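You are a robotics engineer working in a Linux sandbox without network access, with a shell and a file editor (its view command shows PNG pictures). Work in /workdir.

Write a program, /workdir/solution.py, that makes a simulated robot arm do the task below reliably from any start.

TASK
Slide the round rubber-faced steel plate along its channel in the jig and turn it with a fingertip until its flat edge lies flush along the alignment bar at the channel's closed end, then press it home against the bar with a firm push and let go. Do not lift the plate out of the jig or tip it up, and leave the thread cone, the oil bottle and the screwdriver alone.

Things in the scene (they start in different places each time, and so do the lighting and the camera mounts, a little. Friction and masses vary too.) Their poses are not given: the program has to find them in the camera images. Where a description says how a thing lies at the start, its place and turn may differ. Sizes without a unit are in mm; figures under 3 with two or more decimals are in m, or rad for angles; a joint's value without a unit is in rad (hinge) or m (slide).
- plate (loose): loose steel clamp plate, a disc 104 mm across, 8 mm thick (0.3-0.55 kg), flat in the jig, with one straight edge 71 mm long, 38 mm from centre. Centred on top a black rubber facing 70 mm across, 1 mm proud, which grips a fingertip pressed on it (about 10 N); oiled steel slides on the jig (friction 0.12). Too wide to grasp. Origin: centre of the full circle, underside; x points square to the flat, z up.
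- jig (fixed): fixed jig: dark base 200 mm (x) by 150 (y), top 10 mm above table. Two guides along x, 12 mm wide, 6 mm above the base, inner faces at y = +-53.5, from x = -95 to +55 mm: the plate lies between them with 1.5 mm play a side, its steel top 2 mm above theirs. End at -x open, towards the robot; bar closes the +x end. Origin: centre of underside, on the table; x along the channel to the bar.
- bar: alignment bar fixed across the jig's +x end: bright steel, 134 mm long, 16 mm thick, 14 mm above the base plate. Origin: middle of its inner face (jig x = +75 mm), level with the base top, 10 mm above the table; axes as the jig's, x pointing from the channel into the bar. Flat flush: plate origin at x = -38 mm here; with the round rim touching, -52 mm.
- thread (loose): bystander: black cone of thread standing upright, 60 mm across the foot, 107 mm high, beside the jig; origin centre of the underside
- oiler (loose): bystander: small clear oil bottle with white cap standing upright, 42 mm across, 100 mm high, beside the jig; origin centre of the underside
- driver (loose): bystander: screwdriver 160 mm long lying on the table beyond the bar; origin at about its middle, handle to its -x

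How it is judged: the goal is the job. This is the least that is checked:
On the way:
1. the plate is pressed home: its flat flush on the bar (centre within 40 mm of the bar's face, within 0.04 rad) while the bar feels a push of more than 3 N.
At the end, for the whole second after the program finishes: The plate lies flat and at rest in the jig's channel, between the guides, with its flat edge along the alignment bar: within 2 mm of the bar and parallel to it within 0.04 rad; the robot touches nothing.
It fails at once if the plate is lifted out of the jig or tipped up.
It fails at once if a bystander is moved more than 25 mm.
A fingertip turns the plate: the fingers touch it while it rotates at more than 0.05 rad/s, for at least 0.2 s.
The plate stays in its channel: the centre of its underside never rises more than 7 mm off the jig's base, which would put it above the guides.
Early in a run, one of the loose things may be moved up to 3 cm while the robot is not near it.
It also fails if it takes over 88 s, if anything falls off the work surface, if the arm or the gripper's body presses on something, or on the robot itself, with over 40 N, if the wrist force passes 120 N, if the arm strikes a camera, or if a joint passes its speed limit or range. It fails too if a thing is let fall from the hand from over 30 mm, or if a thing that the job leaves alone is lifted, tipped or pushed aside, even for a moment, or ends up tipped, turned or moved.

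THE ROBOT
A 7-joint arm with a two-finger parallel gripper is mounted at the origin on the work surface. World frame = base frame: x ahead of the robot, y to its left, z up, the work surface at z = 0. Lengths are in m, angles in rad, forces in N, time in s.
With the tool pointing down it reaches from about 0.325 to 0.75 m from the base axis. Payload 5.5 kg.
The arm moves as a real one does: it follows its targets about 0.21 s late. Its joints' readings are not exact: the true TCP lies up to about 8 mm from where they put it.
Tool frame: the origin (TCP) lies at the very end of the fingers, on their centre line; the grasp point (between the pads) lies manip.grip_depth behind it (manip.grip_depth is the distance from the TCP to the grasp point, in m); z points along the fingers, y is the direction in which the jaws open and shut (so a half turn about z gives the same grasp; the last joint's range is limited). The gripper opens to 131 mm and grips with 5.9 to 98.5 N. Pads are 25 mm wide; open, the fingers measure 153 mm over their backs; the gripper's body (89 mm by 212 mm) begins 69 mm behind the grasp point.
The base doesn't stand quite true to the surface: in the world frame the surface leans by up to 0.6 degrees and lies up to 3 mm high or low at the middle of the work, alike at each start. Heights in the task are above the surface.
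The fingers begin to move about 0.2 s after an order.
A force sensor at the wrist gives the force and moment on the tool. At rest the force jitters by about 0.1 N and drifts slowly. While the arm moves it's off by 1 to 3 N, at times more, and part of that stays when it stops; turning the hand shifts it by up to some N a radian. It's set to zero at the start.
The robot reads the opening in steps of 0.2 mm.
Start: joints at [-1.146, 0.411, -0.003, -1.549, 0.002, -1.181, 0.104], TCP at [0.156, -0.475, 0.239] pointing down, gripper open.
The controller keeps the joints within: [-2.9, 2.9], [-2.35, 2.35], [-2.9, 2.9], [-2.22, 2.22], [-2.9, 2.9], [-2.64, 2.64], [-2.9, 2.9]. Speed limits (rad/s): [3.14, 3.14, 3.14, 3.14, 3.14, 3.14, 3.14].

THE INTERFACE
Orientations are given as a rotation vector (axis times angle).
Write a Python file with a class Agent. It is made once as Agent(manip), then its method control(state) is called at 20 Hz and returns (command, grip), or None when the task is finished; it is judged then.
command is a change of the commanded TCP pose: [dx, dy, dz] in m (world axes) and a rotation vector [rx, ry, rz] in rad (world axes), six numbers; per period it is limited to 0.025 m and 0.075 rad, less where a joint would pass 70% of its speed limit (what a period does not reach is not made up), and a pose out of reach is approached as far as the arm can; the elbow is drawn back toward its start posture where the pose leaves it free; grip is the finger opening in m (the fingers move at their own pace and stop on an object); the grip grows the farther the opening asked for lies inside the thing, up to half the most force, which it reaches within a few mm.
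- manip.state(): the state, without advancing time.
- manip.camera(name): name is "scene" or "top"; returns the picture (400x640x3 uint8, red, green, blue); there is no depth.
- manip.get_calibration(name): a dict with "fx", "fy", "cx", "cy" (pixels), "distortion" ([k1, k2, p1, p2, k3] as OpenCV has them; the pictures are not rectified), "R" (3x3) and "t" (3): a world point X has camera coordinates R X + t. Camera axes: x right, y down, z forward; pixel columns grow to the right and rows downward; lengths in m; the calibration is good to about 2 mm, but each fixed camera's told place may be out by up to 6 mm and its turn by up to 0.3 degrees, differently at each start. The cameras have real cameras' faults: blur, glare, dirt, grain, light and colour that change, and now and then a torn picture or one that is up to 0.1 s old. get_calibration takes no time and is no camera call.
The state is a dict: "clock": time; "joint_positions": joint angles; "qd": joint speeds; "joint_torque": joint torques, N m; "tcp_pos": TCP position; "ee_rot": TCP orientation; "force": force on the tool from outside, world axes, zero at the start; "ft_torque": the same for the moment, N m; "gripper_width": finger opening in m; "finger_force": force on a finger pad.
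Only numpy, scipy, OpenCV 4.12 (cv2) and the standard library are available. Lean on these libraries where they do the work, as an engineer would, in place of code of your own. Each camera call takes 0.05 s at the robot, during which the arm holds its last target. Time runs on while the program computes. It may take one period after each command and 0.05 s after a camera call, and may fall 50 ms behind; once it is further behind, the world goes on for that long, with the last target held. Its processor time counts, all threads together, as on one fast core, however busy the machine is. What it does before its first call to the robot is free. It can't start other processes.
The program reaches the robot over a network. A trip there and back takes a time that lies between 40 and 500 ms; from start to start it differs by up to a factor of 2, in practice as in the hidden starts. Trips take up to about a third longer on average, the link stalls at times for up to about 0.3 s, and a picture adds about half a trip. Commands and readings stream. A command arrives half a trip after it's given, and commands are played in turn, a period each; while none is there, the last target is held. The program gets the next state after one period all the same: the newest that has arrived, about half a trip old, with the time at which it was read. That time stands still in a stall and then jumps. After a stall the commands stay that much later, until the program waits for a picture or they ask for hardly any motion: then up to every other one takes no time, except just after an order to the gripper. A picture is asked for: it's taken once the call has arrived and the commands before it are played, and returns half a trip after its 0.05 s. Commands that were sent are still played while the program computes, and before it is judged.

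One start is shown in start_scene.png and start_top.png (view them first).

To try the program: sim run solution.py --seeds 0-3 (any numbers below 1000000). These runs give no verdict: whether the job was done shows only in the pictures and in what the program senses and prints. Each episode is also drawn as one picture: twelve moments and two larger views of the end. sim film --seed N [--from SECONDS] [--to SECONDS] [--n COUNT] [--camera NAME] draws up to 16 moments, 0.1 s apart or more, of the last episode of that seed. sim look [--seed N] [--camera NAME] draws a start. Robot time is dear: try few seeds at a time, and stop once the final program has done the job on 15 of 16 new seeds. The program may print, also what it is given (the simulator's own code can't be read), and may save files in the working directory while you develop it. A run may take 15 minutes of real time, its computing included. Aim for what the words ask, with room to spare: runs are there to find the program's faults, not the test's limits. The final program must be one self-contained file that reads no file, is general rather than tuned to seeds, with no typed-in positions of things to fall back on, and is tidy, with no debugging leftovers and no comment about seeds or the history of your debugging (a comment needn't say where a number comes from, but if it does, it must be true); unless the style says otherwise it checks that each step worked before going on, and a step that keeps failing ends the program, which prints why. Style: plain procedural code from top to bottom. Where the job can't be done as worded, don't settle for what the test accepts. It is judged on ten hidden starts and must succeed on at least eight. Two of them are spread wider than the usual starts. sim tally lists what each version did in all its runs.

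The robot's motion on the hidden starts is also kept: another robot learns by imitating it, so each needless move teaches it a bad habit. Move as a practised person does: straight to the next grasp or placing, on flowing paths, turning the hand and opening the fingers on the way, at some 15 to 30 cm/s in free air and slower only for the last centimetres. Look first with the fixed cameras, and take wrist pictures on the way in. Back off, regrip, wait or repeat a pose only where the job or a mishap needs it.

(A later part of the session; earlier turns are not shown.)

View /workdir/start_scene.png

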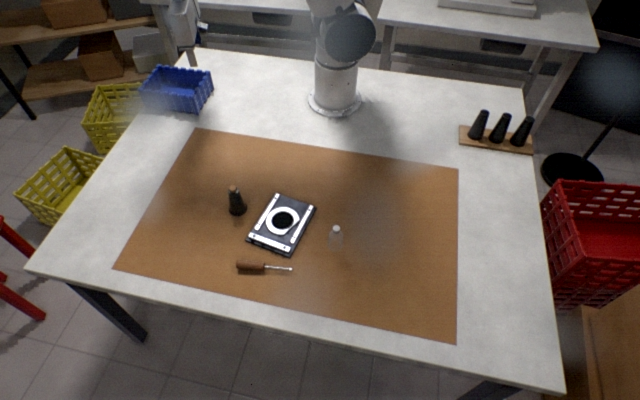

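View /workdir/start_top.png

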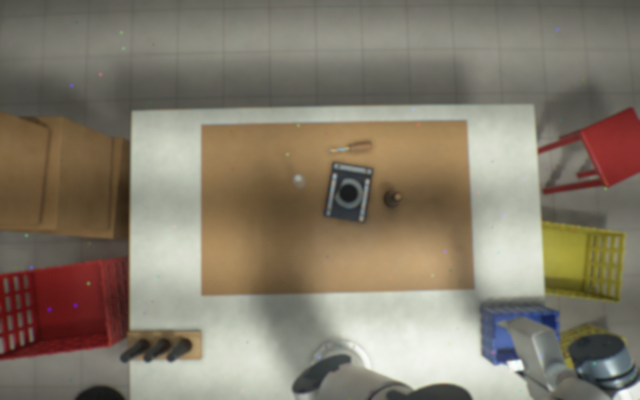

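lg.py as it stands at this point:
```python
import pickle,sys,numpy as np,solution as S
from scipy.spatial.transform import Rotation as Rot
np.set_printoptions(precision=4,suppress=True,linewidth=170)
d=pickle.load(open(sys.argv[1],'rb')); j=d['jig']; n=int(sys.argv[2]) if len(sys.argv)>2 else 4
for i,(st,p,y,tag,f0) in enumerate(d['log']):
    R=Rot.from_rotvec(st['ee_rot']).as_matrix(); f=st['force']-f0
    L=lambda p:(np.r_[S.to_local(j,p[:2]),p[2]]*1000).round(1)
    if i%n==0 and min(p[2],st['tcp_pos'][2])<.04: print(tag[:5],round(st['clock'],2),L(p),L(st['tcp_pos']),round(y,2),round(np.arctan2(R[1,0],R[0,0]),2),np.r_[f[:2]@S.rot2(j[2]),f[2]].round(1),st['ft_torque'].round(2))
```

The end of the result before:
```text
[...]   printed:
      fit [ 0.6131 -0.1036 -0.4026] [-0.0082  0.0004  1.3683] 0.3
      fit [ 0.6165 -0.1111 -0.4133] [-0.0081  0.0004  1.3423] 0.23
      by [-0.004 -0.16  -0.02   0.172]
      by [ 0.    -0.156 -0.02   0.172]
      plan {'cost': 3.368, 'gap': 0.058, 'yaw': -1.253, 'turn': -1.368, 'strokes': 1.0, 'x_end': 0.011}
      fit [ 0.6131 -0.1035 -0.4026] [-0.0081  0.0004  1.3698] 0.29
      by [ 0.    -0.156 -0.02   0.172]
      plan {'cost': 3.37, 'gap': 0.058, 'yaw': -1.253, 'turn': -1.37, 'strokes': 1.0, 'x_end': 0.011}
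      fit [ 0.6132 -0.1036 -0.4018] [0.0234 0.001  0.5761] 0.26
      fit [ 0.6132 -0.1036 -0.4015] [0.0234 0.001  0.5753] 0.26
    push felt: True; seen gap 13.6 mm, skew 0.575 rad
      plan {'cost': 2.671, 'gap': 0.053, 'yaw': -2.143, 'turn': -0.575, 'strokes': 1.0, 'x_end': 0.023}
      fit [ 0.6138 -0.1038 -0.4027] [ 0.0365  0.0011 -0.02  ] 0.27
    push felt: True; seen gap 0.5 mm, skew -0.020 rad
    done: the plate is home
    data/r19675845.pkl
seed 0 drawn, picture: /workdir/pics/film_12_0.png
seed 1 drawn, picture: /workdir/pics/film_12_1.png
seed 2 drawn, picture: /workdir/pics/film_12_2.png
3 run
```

```bash
cd /workdir; for f in r19680962 r19678420 r19675845; do echo $f; python3 lg.py data/$f.pkl 4; done
```

```text
r19680962
fly 4.24 [ 0.6  1.  31.1] [-13.8  -3.5  89.8] -1.25 -1.25 [ 0.8 -0.5  1.1] [ 0.01 -0.01 -0.  ]
touch 4.44 [ 0.6  1.  28.8] [-4.8  1.1 53. ] -1.25 -1.25 [ 0.6  0.  -0. ] [-0.01 -0.01 -0.01]
touch 4.65 [ 0.6  1.  27.2] [-1.9  2.9 32.7] -1.25 -1.25 [ 0.  -0.1  0. ] [ 0.02  0.03 -0.  ]
touch 4.84 [ 0.6  1.  25.6] [ 1.   1.2 29.8] -1.25 -1.25 [-0.1 -0.1  0.5] [0.   0.02 0.  ]
touch 5.04 [ 0.6  1.  24. ] [ 1.2  0.5 27.5] -1.25 -1.25 [-0.1 -0.2  0. ] [0.   0.03 0.  ]
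touch 5.24 [ 0.6  1.  22.4] [ 0.7  0.8 25.4] -1.25 -1.25 [ 0.1 -0.2  0.4] [0.01 0.03 0.  ]
touch 5.43 [ 0.6  1.  20.8] [ 0.6  0.8 23.7] -1.25 -1.25 [-0.1  0.   0. ] [-0.    0.03 -0.  ]
touch 5.64 [ 0.6  1.  19.2] [ 0.5  0.8 22. ] -1.25 -1.25 [-0.4  0.  -0. ] [0.01 0.03 0.  ]
touch 5.84 [ 0.6  1.  17.6] [ 0.5  0.8 20.4] -1.25 -1.25 [ 0.2  0.2 -0.3] [0.01 0.03 0.  ]
touch 6.03 [ 0.6  1.  16. ] [ 0.5  0.8 18.8] -1.25 -1.25 [-0.1  0.2 -0.1] [0.01 0.02 0.  ]
touch 6.24 [ 0.6  1.  14.4] [ 0.5  0.8 17.2] -1.25 -1.25 [-0.2 -0.1 -0.2] [-0.    0.03  0.  ]
touch 6.44 [ 0.6  1.  14.6] [ 0.7  0.9 16. ] -1.25 -1.25 [-0.8  0.   3.8] [ 0.09  0.18 -0.  ]
touch 6.64 [ 0.6  1.  14.6] [ 2.   0.9 15.8] -1.25 -1.25 [-1.9 -0.1 15.8] [0.23 0.49 0.01]
turn_ 6.84 [ 0.7  1.  14.6] [ 2.3  1.  15.8] -1.23 -1.25 [-1.7 -0.1 14.5] [0.14 0.42 0.02]
turn_ 7.04 [ 1.1  1.  14.6] [ 2.3  1.  15.8] -1.16 -1.25 [-1.  -0.4 11.6] [ 0.02  0.3  -0.  ]
turn_ 7.24 [ 1.6  0.9 14.5] [ 2.5  1.  15.8] -1.05 -1.23 [ 0.   0.4 10. ] [ 0.01  0.02 -0.08]
turn_ 7.44 [ 2.2  0.9 14.5] [ 4.1  1.3 15.7] -0.91 -1.16 [-2.2  0.1 17.3] [ 0.1   0.31 -0.08]
turn_ 7.64 [ 3.   0.8 14.8] [ 6.1  1.3 15.6] -0.74 -1.06 [-1.5 -0.6 30.1] [ 0.13  0.1  -0.15]
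turn_ 7.84 [ 3.9  0.7 15.1] [ 7.   1.2 15.6] -0.55 -0.92 [-1.4 -0.1 30.3] [ 0.07  0.01 -0.15]
turn_ 8.03 [ 4.8  0.6 15.4] [ 7.7  1.1 15.7] -0.35 -0.77 [-2.2 -1.6 28.9] [ 0.07  0.04 -0.14]
turn_ 8.24 [ 5.8  0.5 15.7] [ 8.7  1.2 15.7] -0.15 -0.58 [-3.2 -2.  29. ] [ 0.07  0.13 -0.12]
turn_ 8.44 [ 6.8  0.4 15.9] [ 9.8  1.4 15.8] 0.06 -0.38 [-4.4 -4.2 27.8] [ 0.06  0.2  -0.12]
turn_ 8.64 [ 7.7  0.3 16.2] [11.   1.6 15.9] 0.26 -0.18 [-3.5 -5.8 26.2] [ 0.07  0.17 -0.09]
turn_ 8.83 [ 8.6  0.2 16.4] [11.6  2.9 16. ] 0.44 0.02 [-5.3 -2.4 24.6] [ 0.71 -0.03 -0.14]
turn_ 9.04 [ 9.4  0.2 16.7] [12.   3.1 16. ] 0.61 0.23 [-6.1 -4.3 26.6] [ 0.87  0.21 -0.11]
turn_ 9.24 [10.   0.1 16.9] [12.5  3.1 16.1] 0.75 0.42 [-5.9 -4.3 24.7] [ 0.92  0.27 -0.11]
turn_ 9.44 [10.6  0.  17.1] [13.   3.  16.1] 0.86 0.58 [-6.  -5.1 25.2] [ 0.92  0.28 -0.1 ]
turn_ 9.63 [10.9  0.  17.3] [13.4  3.  16.1] 0.93 0.72 [-4.  -6.1 23.5] [ 0.89  0.28 -0.07]
turn_ 9.85 [11.   0.  17.5] [13.7  2.9 16.2] 0.96 0.83 [-3.5 -6.6 21.6] [ 0.77  0.01 -0.06]
push_ 10.04 [14.  -0.  17.6] [13.8  2.8 16.2] 0.96 0.91 [-2.5 -6.2 19.7] [ 0.66 -0.22 -0.06]
push_ 10.24 [17.  -0.  17.6] [13.3  2.5 16.4] 0.96 0.95 [-1.6 -7.2  3.9] [ 0.39 -0.38  0.07]
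push_ 10.44 [20.  -0.  17.3] [14.1 -0.4 17.3] 0.96 0.95 [ -2.3 -10.6  -0.1] [-0.28  0.25  0.1 ]
push_ 10.64 [23. -0. 17.] [16.2 -0.1 17. ] 0.96 0.96 [ -1.3 -11.6  -0.1] [-0.28  0.26  0.11]
push_ 10.84 [26.  -0.  16.7] [19.  -0.1 16.7] 0.96 0.96 [ -2.  -11.4  -0.3] [-0.27  0.26  0.1 ]
push_ 11.03 [29.  -0.  16.4] [21.8 -0.1 16.5] 0.96 0.96 [ -1.6 -11.3  -0.1] [-0.28  0.25  0.1 ]
push_ 11.24 [32.  -0.  16.1] [24.8 -0.2 16.2] 0.96 0.96 [ -2.9 -11.    0.8] [-0.19  0.38  0.11]
push_ 11.44 [35.  -0.  15.9] [28.  -0.1 16.1] 0.96 0.96 [ -2.4 -11.4   1.5] [-0.18  0.38  0.11]
push_ 11.64 [38.  -0.  15.7] [31.2 -0.1 16. ] 0.96 0.96 [ -2.7 -11.3   5.5] [-0.14  0.44  0.1 ]
push_ 11.83 [41.  -0.  15.5] [34.2 -0.1 15.9] 0.96 0.96 [ -3.  -11.3   6.3] [-0.12  0.47  0.1 ]
push_ 12.04 [44.  -0.  15.4] [37.5 -0.1 15.8] 0.96 0.96 [ -3.1 -11.3   7.4] [-0.11  0.51  0.11]
push_ 12.24 [46.4 -0.  15.3] [39.1 -0.1 15.7] 0.96 0.96 [ -8.7 -10.8  14.2] [0.56 1.7  0.11]
push_ 12.43 [47.  -0.  15.4] [39.3 -0.1 15.6] 0.96 0.96 [-17.8 -10.9  23.6] [1.57 3.58 0.1 ]
fly 12.64 [47.4 -0.  16.8] [39.5 -0.1 15.4] 0.96 0.96 [-25.3 -10.8  32. ] [2.47 5.3  0.09]
fly 12.83 [46.1 -0.5 40.7] [39.6 -0.1 15.4] 0.96 0.96 [-27.5 -10.9  33.4] [2.7  5.8  0.09]
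fly 13.04 [37.6 -3.9 81.1] [40.1 -0.1 15.5] 0.96 0.96 [-18.4 -11.9  16.3] [1.45 3.8  0.12]
fly 13.24 [ 20.3 -10.7 120.9] [41.9 -2.  27. ] 0.96 0.96 [ -2.7 -11.   -2.5] [-0.27  0.3   0.12]
fly 15.05 [21.5 -1.7 30. ] [15.4 -5.1 79.9] 0.96 0.96 [ -2.1 -12.2   0.8] [-0.29  0.23  0.11]
touch 15.24 [21.5 -1.7 28.4] [19.8 -2.3 48.3] 0.96 0.96 [ 0.7  0.2 -1.1] [-0.28  0.24  0.11]
touch 15.45 [21.5 -1.7 26.8] [22.4 -1.3 33.1] 0.96 0.96 [0.1 0.1 0.4] [-0.27  0.26  0.1 ]
touch 15.64 [21.5 -1.7 25.2] [22.8 -1.9 29.8] 0.96 0.96 [ 0.6  0.2 -0.1] [-0.27  0.25  0.1 ]
touch 15.84 [21.5 -1.7 23.6] [22.4 -2.5 27.2] 0.96 0.96 [-0.3  0.  -0. ] [-0.29  0.26  0.1 ]
touch 16.05 [21.5 -1.7 22. ] [21.3 -2.2 24.8] 0.96 0.96 [ 0.2 -0.4  0.1] [-0.28  0.25  0.11]
touch 16.25 [21.5 -1.7 20.4] [20.7 -2.3 22.9] 0.96 0.96 [ 0.1 -0.2  0.3] [-0.28  0.26  0.11]
touch 16.4 [21.5 -1.7 18.8] [20.3 -2.4 21.5] 0.96 0.96 [-0.5 -0.4  0.2] [-0.28  0.26  0.11]
touch 16.65 [21.5 -1.7 17.2] [20.2 -2.4 19.5] 0.96 0.96 [-0.1  0.  -0. ] [-0.27  0.24  0.11]
touch 16.85 [21.5 -1.7 15.6] [21.  -2.  18.7] 0.96 0.96 [ 0.2 -0.1  0.1] [-0.28  0.25  0.1 ]
touch 17.04 [21.5 -1.7 14. ] [21.2 -1.9 17.2] 0.96 0.96 [ 0.1 -0.3  0.5] [-0.28  0.26  0.1 ]
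touch 17.25 [21.5 -1.7 14.4] [21.3 -1.9 15.8] 0.96 0.96 [-1.4 -0.1  4.4] [-0.12  0.54  0.11]
touch 17.45 [21.5 -1.7 14.4] [21.5 -1.9 15.6] 0.96 0.96 [-5.6 -0.3 17.6] [0.38 1.48 0.11]
turn_ 17.64 [21.5 -1.6 14.6] [21.5 -1.9 15.5] 1.01 0.96 [-7.4 -0.6 21.9] [0.53 1.9  0.11]
turn_ 17.85 [21.5 -1.4 14.7] [21.5 -1.9 15.5] 1.14 0.96 [-6.8 -0.5 18.6] [0.41 1.77 0.09]
turn_ 18.05 [21.5 -1.1 14.8] [21.7 -1.9 15.6] 1.32 0.99 [-6.  -0.1 18.4] [ 0.44  1.53 -0.01]
turn_ 18.25 [21.5 -0.7 15. ] [22.3 -1.5 15.3] 1.52 1.09 [-11.3  -1.9  39.4] [ 0.99  2.76 -0.13]
turn_ 18.44 [21.5 -0.4 15.3] [23.3 -1.  15.4] 1.71 1.25 [-6.8 -0.1 35.4] [ 0.66  1.69 -0.06]
turn_ 18.65 [21.5 -0.1 15.6] [25.3 -0.2 15.6] 1.86 1.45 [ 1.8  0.3 26.7] [ 0.01  0.14 -0.04]
turn_ 18.86 [21.5 -0.  15.9] [25.6  0.5 15.7] 1.93 1.65 [ 4.   2.3 25.4] [ 0.11 -0.17 -0.03]
push_ 19.04 [23.7 -0.  16.1] [25.4  1.2 15.8] 1.94 1.79 [ 4.9  1.2 24.9] [ 0.27 -0.23 -0.03]
push_ 19.25 [26.7 -0.  16.3] [25.2  1.6 15.8] 1.94 1.9 [ 4.8  2.  23.4] [ 0.37 -0.24 -0.03]
push_ 19.45 [29.7 -0.  16.4] [25.5  1.8 15.9] 1.94 1.93 [ 4.1  1.4 15.8] [0.23 0.19 0.03]
push_ 19.65 [32.7 -0.  16.2] [26.9  1.5 16.1] 1.94 1.94 [4.9 2.1 2.9] [0.26 0.01 0.1 ]
push_ 19.85 [35.7 -0.  16. ] [29.1  1.  16. ] 1.94 1.94 [4.6 2.6 3.4] [ 0.55 -0.08  0.09]
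push_ 20.05 [38.7 -0.  15.8] [31.8  0.8 15.9] 1.94 1.94 [4.3 3.8 5. ] [ 0.79 -0.11  0.08]
push_ 20.25 [41.7 -0.  15.7] [35.   0.8 15.9] 1.94 1.94 [4.2 3.7 6.3] [ 0.81 -0.09  0.07]
push_ 20.46 [44.7 -0.  15.5] [37.9  0.8 15.8] 1.94 1.94 [2.5 4.3 9.5] [1.13 0.29 0.08]
push_ 20.65 [47.7 -0.  15.5] [39.1  0.8 15.7] 1.94 1.94 [-2.1  3.9 14.9] [1.6  1.38 0.18]
push_ 20.85 [49.5 -0.  15.6] [40.2  0.8 15.5] 1.94 1.94 [-9.2  3.9 23. ] [2.41 2.84 0.23]
push_ 21.05 [50.1 -0.  15.9] [40.4  0.8 15.4] 1.94 1.94 [-18.4   4.   31.6] [3.44 4.81 0.22]
fly 21.25 [50.4 -0.  20.6] [40.5  0.8 15.4] 1.94 1.94 [-24.2   4.1  37.6] [4.13 6.16 0.2 ]
fly 21.45 [47.8 -1.  50.2] [40.5  0.8 15.3] 1.94 1.94 [-26.1   4.1  37.4] [4.3  6.52 0.19]
fly 21.65 [36.9 -5.3 91.8] [46.1 -0.1 16.1] 1.94 1.94 [ 8.1  1.5 -0.2] [-0.43 -0.27  0.13]
fly 21.84 [ 18.5 -12.6 129. ] [44.8 -2.  33. ] 1.94 1.94 [ 7.   1.2 -0.1] [-0.33  0.08  0.11]
r19678420
fly 4.41 [-20.7  -0.3  38.9] [-43.5   6.2 110.1] 0.83 0.83 [2.1 7.6 2.5] [0.06 0.01 0.12]
touch 4.61 [-20.5  -0.4  29.6] [-29.1   2.3  72.4] 0.83 0.83 [0. 0. 0.] [ 0.07 -0.03  0.11]
touch 4.81 [-20.5  -0.4  28. ] [-23.7   0.9  41. ] 0.83 0.83 [-0.4  1.2  0. ] [0.08 0.   0.11]
touch 5.01 [-20.5  -0.4  26.4] [-20.9  -1.4  31.2] 0.83 0.83 [-0.3  0.2  0.8] [ 0.05 -0.01  0.11]
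touch 5.21 [-20.5  -0.4  24.8] [-20.3  -0.8  28.6] 0.83 0.83 [0.2 0.4 0.4] [0.07 0.02 0.12]
touch 5.42 [-20.5  -0.4  23.2] [-20.5  -0.5  26.3] 0.83 0.83 [-0.1 -0.   0. ] [0.07 0.02 0.11]
touch 5.61 [-20.5  -0.4  21.6] [-20.6  -0.4  24.5] 0.83 0.83 [-0.1  0.4 -0.1] [0.07 0.02 0.11]
touch 5.81 [-20.5  -0.4  20. ] [-20.7  -0.3  22.8] 0.83 0.83 [-0.2 -0.1 -0.1] [0.05 0.02 0.12]
touch 6.01 [-20.5  -0.4  18.4] [-20.7  -0.3  21.2] 0.83 0.83 [-0.3  0.1  0.1] [0.06 0.03 0.12]
touch 6.22 [-20.5  -0.4  16.8] [-20.7  -0.3  19.5] 0.83 0.83 [-0.   0.4  0.3] [0.06 0.02 0.12]
touch 6.42 [-20.5  -0.4  15.2] [-20.7  -0.3  18. ] 0.83 0.83 [0.1 0.2 0.2] [0.06 0.02 0.12]
touch 6.61 [-20.5  -0.4  15.6] [-20.3  -0.6  17. ] 0.83 0.83 [-0.8  0.6  8.5] [0.14 0.34 0.11]
turn_ 6.81 [-20.5  -0.4  15.7] [-19.2  -1.4  16.8] 0.83 0.83 [-1.4  1.1 19.5] [0.15 0.55 0.11]
turn_ 7.01 [-20.5  -0.4  15.8] [-19.1  -1.5  16.8] 0.8 0.83 [-1.6  0.5 16.9] [0.02 0.53 0.12]
turn_ 7.21 [-20.5  -0.4  15.8] [-18.8  -1.5  16.8] 0.73 0.82 [-1.8  0.1 15.3] [-0.04  0.45  0.14]
turn_ 7.41 [-20.5  -0.4  15.8] [-18.2  -1.6  16.8] 0.63 0.8 [-1.2 -0.7 14. ] [-0.04  0.23  0.18]
turn_ 7.61 [-20.5  -0.3  15.8] [-17.4  -1.5  16.8] 0.5 0.73 [ 0.1 -0.6 12. ] [0.03 0.05 0.18]
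turn_ 7.81 [-20.5  -0.3  15.8] [-17.3  -1.3  16.7] 0.35 0.64 [ 0.3 -0.3 13.4] [0.06 0.04 0.18]
turn_ 8.01 [-20.5  -0.3  15.8] [-17.3  -1.3  16.7] 0.17 0.51 [ 0.5 -0.6 13.2] [0.06 0.04 0.18]
turn_ 8.21 [-20.5  -0.3  15.7] [-17.4  -1.2  16.6] -0.01 0.36 [ 1.5 -1.1 11.7] [0.05 0.03 0.18]
turn_ 8.41 [-20.5  -0.2  15.7] [-17.4  -1.1  16.6] -0.21 0.19 [ 1.8 -3.3 13.4] [0.04 0.04 0.17]
turn_ 8.6 [-20.5  -0.2  15.7] [-17.4  -1.1  16.5] -0.42 0.01 [ 1.1 -2.  12.3] [0.04 0.04 0.16]
turn_ 8.81 [-20.5  -0.2  15.6] [-17.4  -1.   16.4] -0.63 -0.19 [ 1.3 -5.1 13.1] [0.04 0.03 0.14]
turn_ 9.02 [-20.5  -0.2  15.6] [-17.3  -1.   16.4] -0.84 -0.4 [-0.2 -5.7 12.5] [0.03 0.03 0.13]
turn_ 9.21 [-20.5  -0.1  15.6] [-17.4  -0.9  16.3] -1.04 -0.6 [ 0.5 -5.9 14.6] [0.03 0.03 0.12]
turn_ 9.41 [-20.5  -0.1  15.6] [-17.3  -0.9  16.3] -1.23 -0.81 [-0.5 -5.7 12.6] [0.02 0.03 0.11]
turn_ 9.61 [-20.5  -0.1  15.6] [-17.3  -0.9  16.2] -1.41 -1.01 [-1.6 -6.2 13.8] [0.01 0.04 0.09]
turn_ 9.81 [-20.5  -0.1  15.6] [-17.3  -0.8  16.2] -1.56 -1.2 [-1.6 -8.1 15.1] [0.   0.04 0.07]
turn_ 10.01 [-20.5  -0.   15.6] [-17.4  -0.8  16.1] -1.7 -1.38 [-2.3 -7.2 14. ] [-0.01  0.03  0.07]
turn_ 10.21 [-20.5  -0.   15.6] [-17.3  -0.8  16.1] -1.81 -1.54 [-3.3 -7.9 14.7] [-0.01  0.05  0.06]
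turn_ 10.41 [-20.5  -0.   15.6] [-17.4  -0.8  16.1] -1.88 -1.68 [-4.  -7.6 13.6] [-0.02  0.06  0.05]
turn_ 10.61 [-20.5  -0.   15.6] [-17.4  -0.8  16.1] -1.92 -1.79 [-3.7 -7.6 13.3] [-0.01  0.06  0.05]
push_ 10.81 [-19.   -0.   15.6] [-17.4  -0.9  16.1] -1.93 -1.87 [-4.6 -5.5 12.9] [0.17 0.08 0.03]
push_ 11.0 [-16.   -0.   15.8] [-17.   -1.   15.9] -1.93 -1.91 [-5.9 -5.2 28.2] [0.29 0.47 0.12]
push_ 11.22 [-14.2  -0.   16.1] [-16.2  -0.9  15.9] -1.93 -1.92 [-7.9 -4.3 29.3] [0.18 0.95 0.04]
push_ 11.41 [-13.6  -0.   16.4] [-14.   -0.9  16. ] -1.93 -1.93 [-8.1 -4.3 28.9] [ 0.18  1.09 -0.03]
fly 11.6 [-13.3   0.   21. ] [-12.3  -0.8  16. ] -1.93 -1.93 [-8.2 -4.4 27.4] [ 0.14  1.   -0.03]
fly 11.81 [-15.9   0.8  50.5] [-11.7  -0.8  16.1] -1.93 -1.93 [-7.9 -4.9 24.6] [ 0.08  0.88 -0.03]
fly 12.02 [-27.3   3.9  91.9] [-12.8   0.9  19.2] -1.93 -1.93 [-3.3 -8.  -1.9] [ 0.03  0.02 -0.02]
fly 13.96 [-8.4 -1.4 30. ] [-20.3   0.8  77.9] -1.61 -1.74 [-3.6 -5.4  0.8] [ 0.    0.01 -0.03]
touch 14.18 [-8.4 -1.4 28.4] [-10.   -1.8  45. ] -1.61 -1.65 [1.1 0.3 1.9] [-0.01  0.02 -0.02]
touch 14.37 [-8.4 -1.4 26.8] [-8.4 -1.7 32.4] -1.61 -1.62 [-0.3  0.4  0.1] [-0.    0.05 -0.02]
touch 14.57 [-8.4 -1.4 25.2] [-7.9 -1.6 29.2] -1.61 -1.61 [ 0.1  0.4 -0. ] [ 0.    0.04 -0.02]
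touch 14.77 [-8.4 -1.4 23.6] [-8.3 -1.5 26.9] -1.61 -1.61 [ 0.1 -0.   0.1] [-0.01  0.04 -0.02]
touch 14.97 [-8.4 -1.4 22. ] [-8.5 -1.5 25. ] -1.61 -1.61 [-0.3 -0.   0.3] [-0.01  0.04 -0.02]
touch 15.17 [-8.4 -1.4 20.4] [-8.6 -1.4 23.3] -1.61 -1.61 [-0.2 -0.2 -0. ] [-0.02  0.03 -0.01]
touch 15.38 [-8.4 -1.4 18.8] [-8.6 -1.5 21.6] -1.61 -1.61 [ 0.2 -0.6 -0.1] [-0.01  0.03 -0.02]
touch 15.57 [-8.4 -1.4 17.2] [-8.6 -1.4 20. ] -1.61 -1.61 [-0.1  0.1 -0.3] [-0.    0.03 -0.02]
touch 15.77 [-8.4 -1.4 15.6] [-8.6 -1.4 18.4] -1.61 -1.61 [ 0.2  0.4 -0.5] [ 0.    0.03 -0.02]
touch 15.97 [-8.4 -1.4 14. ] [-8.6 -1.4 16.8] -1.61 -1.61 [-0.2  0.1  1.7] [ 0.03  0.06 -0.02]
touch 16.18 [-8.4 -1.4 15.3] [-7.9 -1.9 16.5] -1.61 -1.61 [-2.2  2.1 15.8] [ 0.23  0.71 -0.03]
push_ 16.37 [-7.6 -0.  15.4] [-7.4 -2.  16.4] -1.65 -1.61 [-2.9  3.4 23.4] [ 0.44  1.04 -0.03]
push_ 16.57 [-4.6 -0.  15.7] [-7.3 -2.  16.4] -1.65 -1.62 [-2.8  3.7 25.6] [0.46 1.05 0.04]
push_ 16.77 [-1.6 -0.  15.9] [-6.8 -2.  16.4] -1.65 -1.64 [-1.6  1.8 27.6] [0.27 0.58 0.1 ]
push_ 16.98 [ 1.4 -0.  16.2] [-5.1 -2.1 16.4] -1.65 -1.65 [-3.6  3.5 26.9] [ 0.43  1.12 -0.01]
push_ 17.16 [ 4.4 -0.  16.4] [-3.4 -2.1 16.4] -1.65 -1.66 [-2.9  3.8 23.9] [ 0.42  1.09 -0.04]
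push_ 17.37 [ 7.4 -0.  16.5] [-0.  -1.8 16.5] -1.65 -1.66 [-2.4 -0.5 18.7] [-0.24  0.53 -0.02]
push_ 17.57 [10.4 -0.  16.6] [ 3.  -1.3 16.5] -1.65 -1.66 [-2.3  0.1 17.9] [-0.26  0.5  -0.02]
push_ 17.77 [13.4 -0.  16.7] [ 6.  -1.2 16.5] -1.65 -1.66 [-2.3  0.1 17.2] [-0.22  0.49 -0.03]
push_ 17.98 [16.4 -0.  16.7] [ 9.  -1.2 16.5] -1.65 -1.66 [-2.1  0.  16.7] [-0.22  0.48 -0.02]
push_ 18.17 [19.4 -0.  16.8] [11.8 -1.1 16.5] -1.65 -1.66 [-2.2 -0.1 16.6] [-0.22  0.47 -0.02]
push_ 18.37 [22.4 -0.  16.8] [14.8 -1.1 16.5] -1.65 -1.66 [-1.9 -0.4 16. ] [-0.21  0.46 -0.02]
push_ 18.57 [25.4 -0.  16.9] [17.8 -1.  16.5] -1.65 -1.66 [-2.5 -0.2 16. ] [-0.2   0.46 -0.02]
push_ 18.77 [28.4 -0.  16.9] [20.7 -1.  16.5] -1.65 -1.66 [-1.9  0.1 15.6] [-0.2   0.45 -0.02]
push_ 18.97 [31.4 -0.  16.9] [23.7 -1.  16.5] -1.65 -1.66 [-2.  -0.2 15.3] [-0.2   0.45 -0.01]
push_ 19.17 [34.4 -0.  16.9] [26.7 -1.  16.4] -1.65 -1.66 [-2.5 -0.5 15.3] [-0.2   0.45 -0.02]
push_ 19.37 [37.4 -0.  17. ] [29.6 -1.  16.4] -1.65 -1.66 [-1.7 -0.5 15. ] [-0.19  0.44 -0.01]
push_ 19.57 [40.4 -0.  17. ] [32.6 -1.  16.4] -1.65 -1.66 [-1.9 -0.2 14.8] [-0.19  0.44 -0.02]
push_ 19.77 [43.4 -0.  17. ] [35.6 -1.  16.4] -1.65 -1.66 [-1.9 -0.6 14.8] [-0.19  0.44 -0.02]
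push_ 19.97 [46.4 -0.  17.1] [37.5 -1.  16.4] -1.65 -1.66 [-5.1  0.7 18.5] [-0.37  1.27 -0.02]
push_ 20.17 [47.  -0.  17.2] [37.6 -1.  16.3] -1.65 -1.66 [-12.4   2.6  25.4] [-0.75  3.04 -0.03]
push_ 20.37 [47.6 -0.  17.5] [37.7 -1.  16.2] -1.65 -1.66 [-18.6   3.9  31.3] [-1.08  4.55 -0.03]
fly 20.57 [46.9  0.2 33.9] [37.7 -1.1 16.2] -1.65 -1.66 [-20.5   4.   31.8] [-1.24  5.02 -0.03]
fly 20.77 [40.5  1.8 71.1] [37.7 -1.1 16.3] -1.65 -1.66 [-18.5   2.3  26.3] [-1.37  4.36 -0.03]
fly 20.97 [ 24.3   5.9 112. ] [40.2  1.4 25.5] -1.65 -1.65 [-0.5  0.3 -1.6] [ 0.06  0.04 -0.02]
r19675845
fly 3.78 [-8.2  0.4 34.1] [-22.7  -0.6  88.1] -1.25 -1.25 [-1.6  0.4  1.4] [ 0.   -0.02  0.  ]
touch 3.98 [-8.1  0.4 29.2] [-13.5   2.3  51.7] -1.25 -1.25 [-0.1  0.4 -0.7] [-0.01 -0.02 -0.  ]
touch 4.18 [-8.1  0.4 27.6] [-10.4   3.6  32.6] -1.25 -1.25 [-2.5 -0.4  0.6] [0.05 0.01 0.  ]
touch 4.38 [-8.1  0.4 26. ] [-7.6 -0.5 29.7] -1.25 -1.26 [-0.6 -0.5  0.4] [-0.03  0.03  0.  ]
touch 4.58 [-8.1  0.4 24.4] [-7.4 -0.6 27.4] -1.25 -1.25 [-0.1  0.   0.4] [-0.    0.03 -0.  ]
touch 4.78 [-8.1  0.4 22.8] [-8.   0.  25.3] -1.25 -1.25 [ 0.2  0.1 -0.2] [0.   0.02 0.  ]
touch 4.98 [-8.1  0.4 21.2] [-8.2  0.2 23.6] -1.25 -1.25 [ 0.1 -0.2 -0.6] [-0.    0.02 -0.  ]
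touch 5.18 [-8.1  0.4 19.6] [-8.3  0.2 21.9] -1.25 -1.25 [ 0.2 -0.2 -0.3] [0.01 0.02 0.  ]
touch 5.38 [-8.1  0.4 18. ] [-8.3  0.2 20.3] -1.25 -1.25 [-0.4  0.1 -0.2] [-0.    0.02  0.  ]
touch 5.58 [-8.1  0.4 16.4] [-8.3  0.2 18.8] -1.25 -1.25 [-0.5  0.2  0.3] [0.   0.02 0.  ]
touch 5.78 [-8.1  0.4 14.8] [-8.3  0.2 17.2] -1.25 -1.25 [ 0.2 -0.3  0.5] [0.   0.03 0.01]
touch 5.98 [-8.1  0.4 14.3] [-8.2  0.2 15.7] -1.25 -1.25 [-1.2  0.3  4.6] [0.16 0.27 0.01]
touch 6.18 [-8.1  0.4 14.3] [-7.   0.1 15.6] -1.25 -1.25 [-2.   0.5 14.5] [ 0.27  0.47 -0.  ]
turn_ 6.38 [-7.6  0.4 14.3] [-6.9  0.1 15.6] -1.29 -1.25 [-1.8  0.2 14.3] [ 0.26  0.49 -0.  ]
turn_ 6.58 [-6.1  0.4 14.3] [-6.6  0.  15.6] -1.4 -1.26 [-1.4 -0.3 13.3] [0.16 0.48 0.04]
turn_ 6.78 [-4.   0.3 14.3] [-4.5  0.3 15.5] -1.55 -1.32 [-0.6 -0.2 12. ] [0.03 0.36 0.08]
turn_ 6.97 [-1.4  0.3 14.3] [-2.6  0.6 15.5] -1.74 -1.43 [-0.8 -1.3 11.6] [0.02 0.21 0.09]
turn_ 7.18 [ 1.4  0.2 14.2] [-0.3  0.6 15.4] -1.94 -1.59 [-0.2 -0.8 12.4] [0.02 0.21 0.09]
turn_ 7.38 [ 4.3  0.1 14.2] [ 1.9 -0.4 15.3] -2.14 -1.78 [-2.5 -3.2 12.9] [-0.33  0.6   0.11]
turn_ 7.58 [ 6.9  0.1 14.2] [ 4.5 -1.1 15.2] -2.33 -1.98 [-1.2 -4.7 14.5] [-0.56  0.76  0.12]
turn_ 7.78 [ 9.   0.  14.2] [ 7.2 -1.5 15.1] -2.48 -2.18 [-3.6 -5.7 12.3] [-0.72  0.83  0.12]
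turn_ 7.98 [10.5  0.  14.2] [ 9.6 -1.8 15.1] -2.58 -2.36 [-3.5 -5.7 14.3] [-0.77  0.93  0.13]
turn_ 8.18 [11.   0.  14.2] [11.6 -2.  15. ] -2.62 -2.5 [-2.7 -6.6 14.2] [-0.82  0.94  0.14]
push_ 8.38 [14.   0.  14.2] [12.8 -2.  15. ] -2.62 -2.58 [-2.5 -6.2 12.8] [-0.95  0.91  0.12]
push_ 8.58 [17.   0.  14.1] [13. -2. 15.] -2.62 -2.62 [-3.4 -6.  12.4] [-0.71  0.99  0.11]
push_ 8.78 [20.   0.  14.2] [15.9 -2.  14.9] -2.62 -2.62 [-4.  -5.6 17.9] [-0.57  1.1   0.06]
push_ 8.97 [23.   0.  14.3] [18.8 -2.  14.9] -2.62 -2.62 [-4.1 -5.1 19.9] [-0.49  1.11  0.06]
push_ 9.18 [26.   0.  14.4] [21.9 -1.9 14.9] -2.62 -2.62 [-3.9 -5.  18.8] [-0.49  1.09  0.07]
push_ 9.38 [27.2  0.  14.6] [22.5 -1.9 14.9] -2.62 -2.62 [-11.4  -4.5  24.8] [0.32 2.6  0.05]
push_ 9.58 [27.8  0.  14.8] [22.8 -1.9 14.8] -2.62 -2.62 [-17.7  -3.9  32.3] [1.14 3.97 0.05]
fly 9.78 [27.7 -0.  24.9] [23.  -2.  14.7] -2.62 -2.62 [-23.1  -2.6  46.9] [1.9  5.05 0.02]
fly 9.97 [23.4 -1.1 59.6] [23.  -1.9 14.8] -2.62 -2.62 [-20.7  -4.1  34.9] [1.4  4.71 0.03]
fly 10.18 [  9.4  -4.3 101.9] [25.3  0.7 28. ] -2.62 -2.62 [-0.8 -1.2 -1.2] [ 0.05 -0.03  0.03]
fly 11.75 [23.4  1.  34.1] [ 9.1 -2.9 90.6] -2.16 -2.38 [-0.2 -0.1  0.8] [ 0.02 -0.    0.02]
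touch 11.96 [23.4  1.  29.2] [19.5 -0.1 54.3] -2.14 -2.24 [-0.3  0.1  0.6] [0.01 0.01 0.02]
touch 12.16 [23.4  1.  27.6] [22.9  0.8 35.3] -2.14 -2.17 [-0.3  0.6 -0.7] [0.01 0.04 0.03]
touch 12.36 [23.4  1.  26. ] [23.7  1.1 30.2] -2.14 -2.15 [-0.2  0.2  0.3] [0.01 0.03 0.02]
touch 12.55 [23.4  1.  24.4] [23.5  1.3 27.4] -2.14 -2.14 [ 0.1 -0.2 -0.2] [0.02 0.02 0.02]
touch 12.76 [23.4  1.  22.8] [23.5  1.5 25.1] -2.14 -2.14 [-0.   0.1  0.3] [0.02 0.03 0.02]
touch 12.96 [23.4  1.  21.2] [23.6  1.7 23.3] -2.14 -2.14 [0.1 0.  0. ] [0.01 0.03 0.02]
touch 13.16 [23.4  1.  19.6] [24.  -0.4 21.9] -2.14 -2.14 [ 0.2 -0.1  0.1] [-0.01  0.03  0.02]
touch 13.36 [23.4  1.  18. ] [23.5  0.4 20.2] -2.14 -2.14 [-0.   0.2 -0.3] [0.02 0.02 0.02]
touch 13.56 [23.4  1.  16.4] [23.3  0.8 18.6] -2.14 -2.14 [-0.1 -0.  -0. ] [0.01 0.03 0.02]
touch 13.76 [23.4  1.  14.8] [23.2  0.9 17. ] -2.14 -2.14 [ 0.3 -0.1 -0.4] [0.01 0.02 0.02]
touch 13.96 [23.4  1.  14.1] [23.2  0.9 15.5] -2.14 -2.14 [-0.8  0.5  4.3] [0.18 0.2  0.02]
touch 14.16 [23.4  1.  14.1] [23.4  0.8 15.3] -2.14 -2.14 [-3.7  1.  15.5] [0.6  0.85 0.01]
turn_ 14.36 [23.4  0.9 14.1] [23.5  0.8 15.3] -2.22 -2.14 [-3.9  1.  17. ] [0.64 0.87 0.01]
turn_ 14.56 [23.4  0.6 14.2] [23.4  0.6 15.2] -2.41 -2.16 [-1.5  1.6 19.9] [0.37 0.12 0.14]
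turn_ 14.76 [23.4  0.2 14.3] [24.  -0.4 15.2] -2.6 -2.28 [-1.2 -0.4 19.4] [-0.03  0.2   0.14]
turn_ 14.95 [23.4  0.  14.4] [24.8 -0.4 15.1] -2.71 -2.45 [-1.1 -2.2 18.4] [-0.12  0.12  0.13]
push_ 15.16 [25.7  0.  14.5] [24.6 -1.  15.1] -2.72 -2.62 [-1.3 -1.1 18. ] [-0.21  0.22  0.14]
push_ 15.36 [28.7  0.  14.6] [24.7 -1.2 15.1] -2.72 -2.7 [-2.7 -0.9 18.4] [-0.09  0.48  0.13]
push_ 15.56 [31.7  0.  14.7] [25.6 -1.2 15.1] -2.72 -2.71 [-3.4 -2.7 16.2] [-0.29  0.78  0.1 ]
push_ 15.76 [34.7  0.  14.7] [28.2 -1.2 15.1] -2.72 -2.72 [-3.5 -1.2 15.4] [-0.04  0.71  0.06]
push_ 15.96 [37.7  0.  14.7] [31.1 -1.2 15.1] -2.72 -2.72 [-2.7 -1.3 15.3] [-0.02  0.69  0.05]
push_ 16.16 [40.7  0.  14.8] [33.5 -1.2 15. ] -2.72 -2.72 [-6.  -1.3 16.9] [0.31 1.22 0.03]
push_ 16.36 [41.3  0.  14.9] [34.3 -1.2 14.9] -2.72 -2.72 [-12.   -0.8  23.7] [ 1.    2.66 -0.07]
push_ 16.56 [41.9  0.  15.2] [34.7 -1.3 14.9] -2.72 -2.72 [-16.5  -0.6  27.8] [ 1.5   3.63 -0.13]
fly 16.75 [41.2 -0.1 32.1] [34.9 -1.3 14.9] -2.72 -2.72 [-18.1  -0.7  28.2] [ 1.63  3.94 -0.13]
fly 16.96 [34.7 -1.6 70.2] [34.8 -1.3 15. ] -2.72 -2.72 [-10.4  -0.4  18.3] [ 0.95  2.22 -0.08]
fly 17.16 [ 18.5  -5.2 111.7] [35.1 -0.7 19.4] -2.72 -2.72 [-2.4 -0.9 -0.9] [0.03 0.02 0.03]
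```

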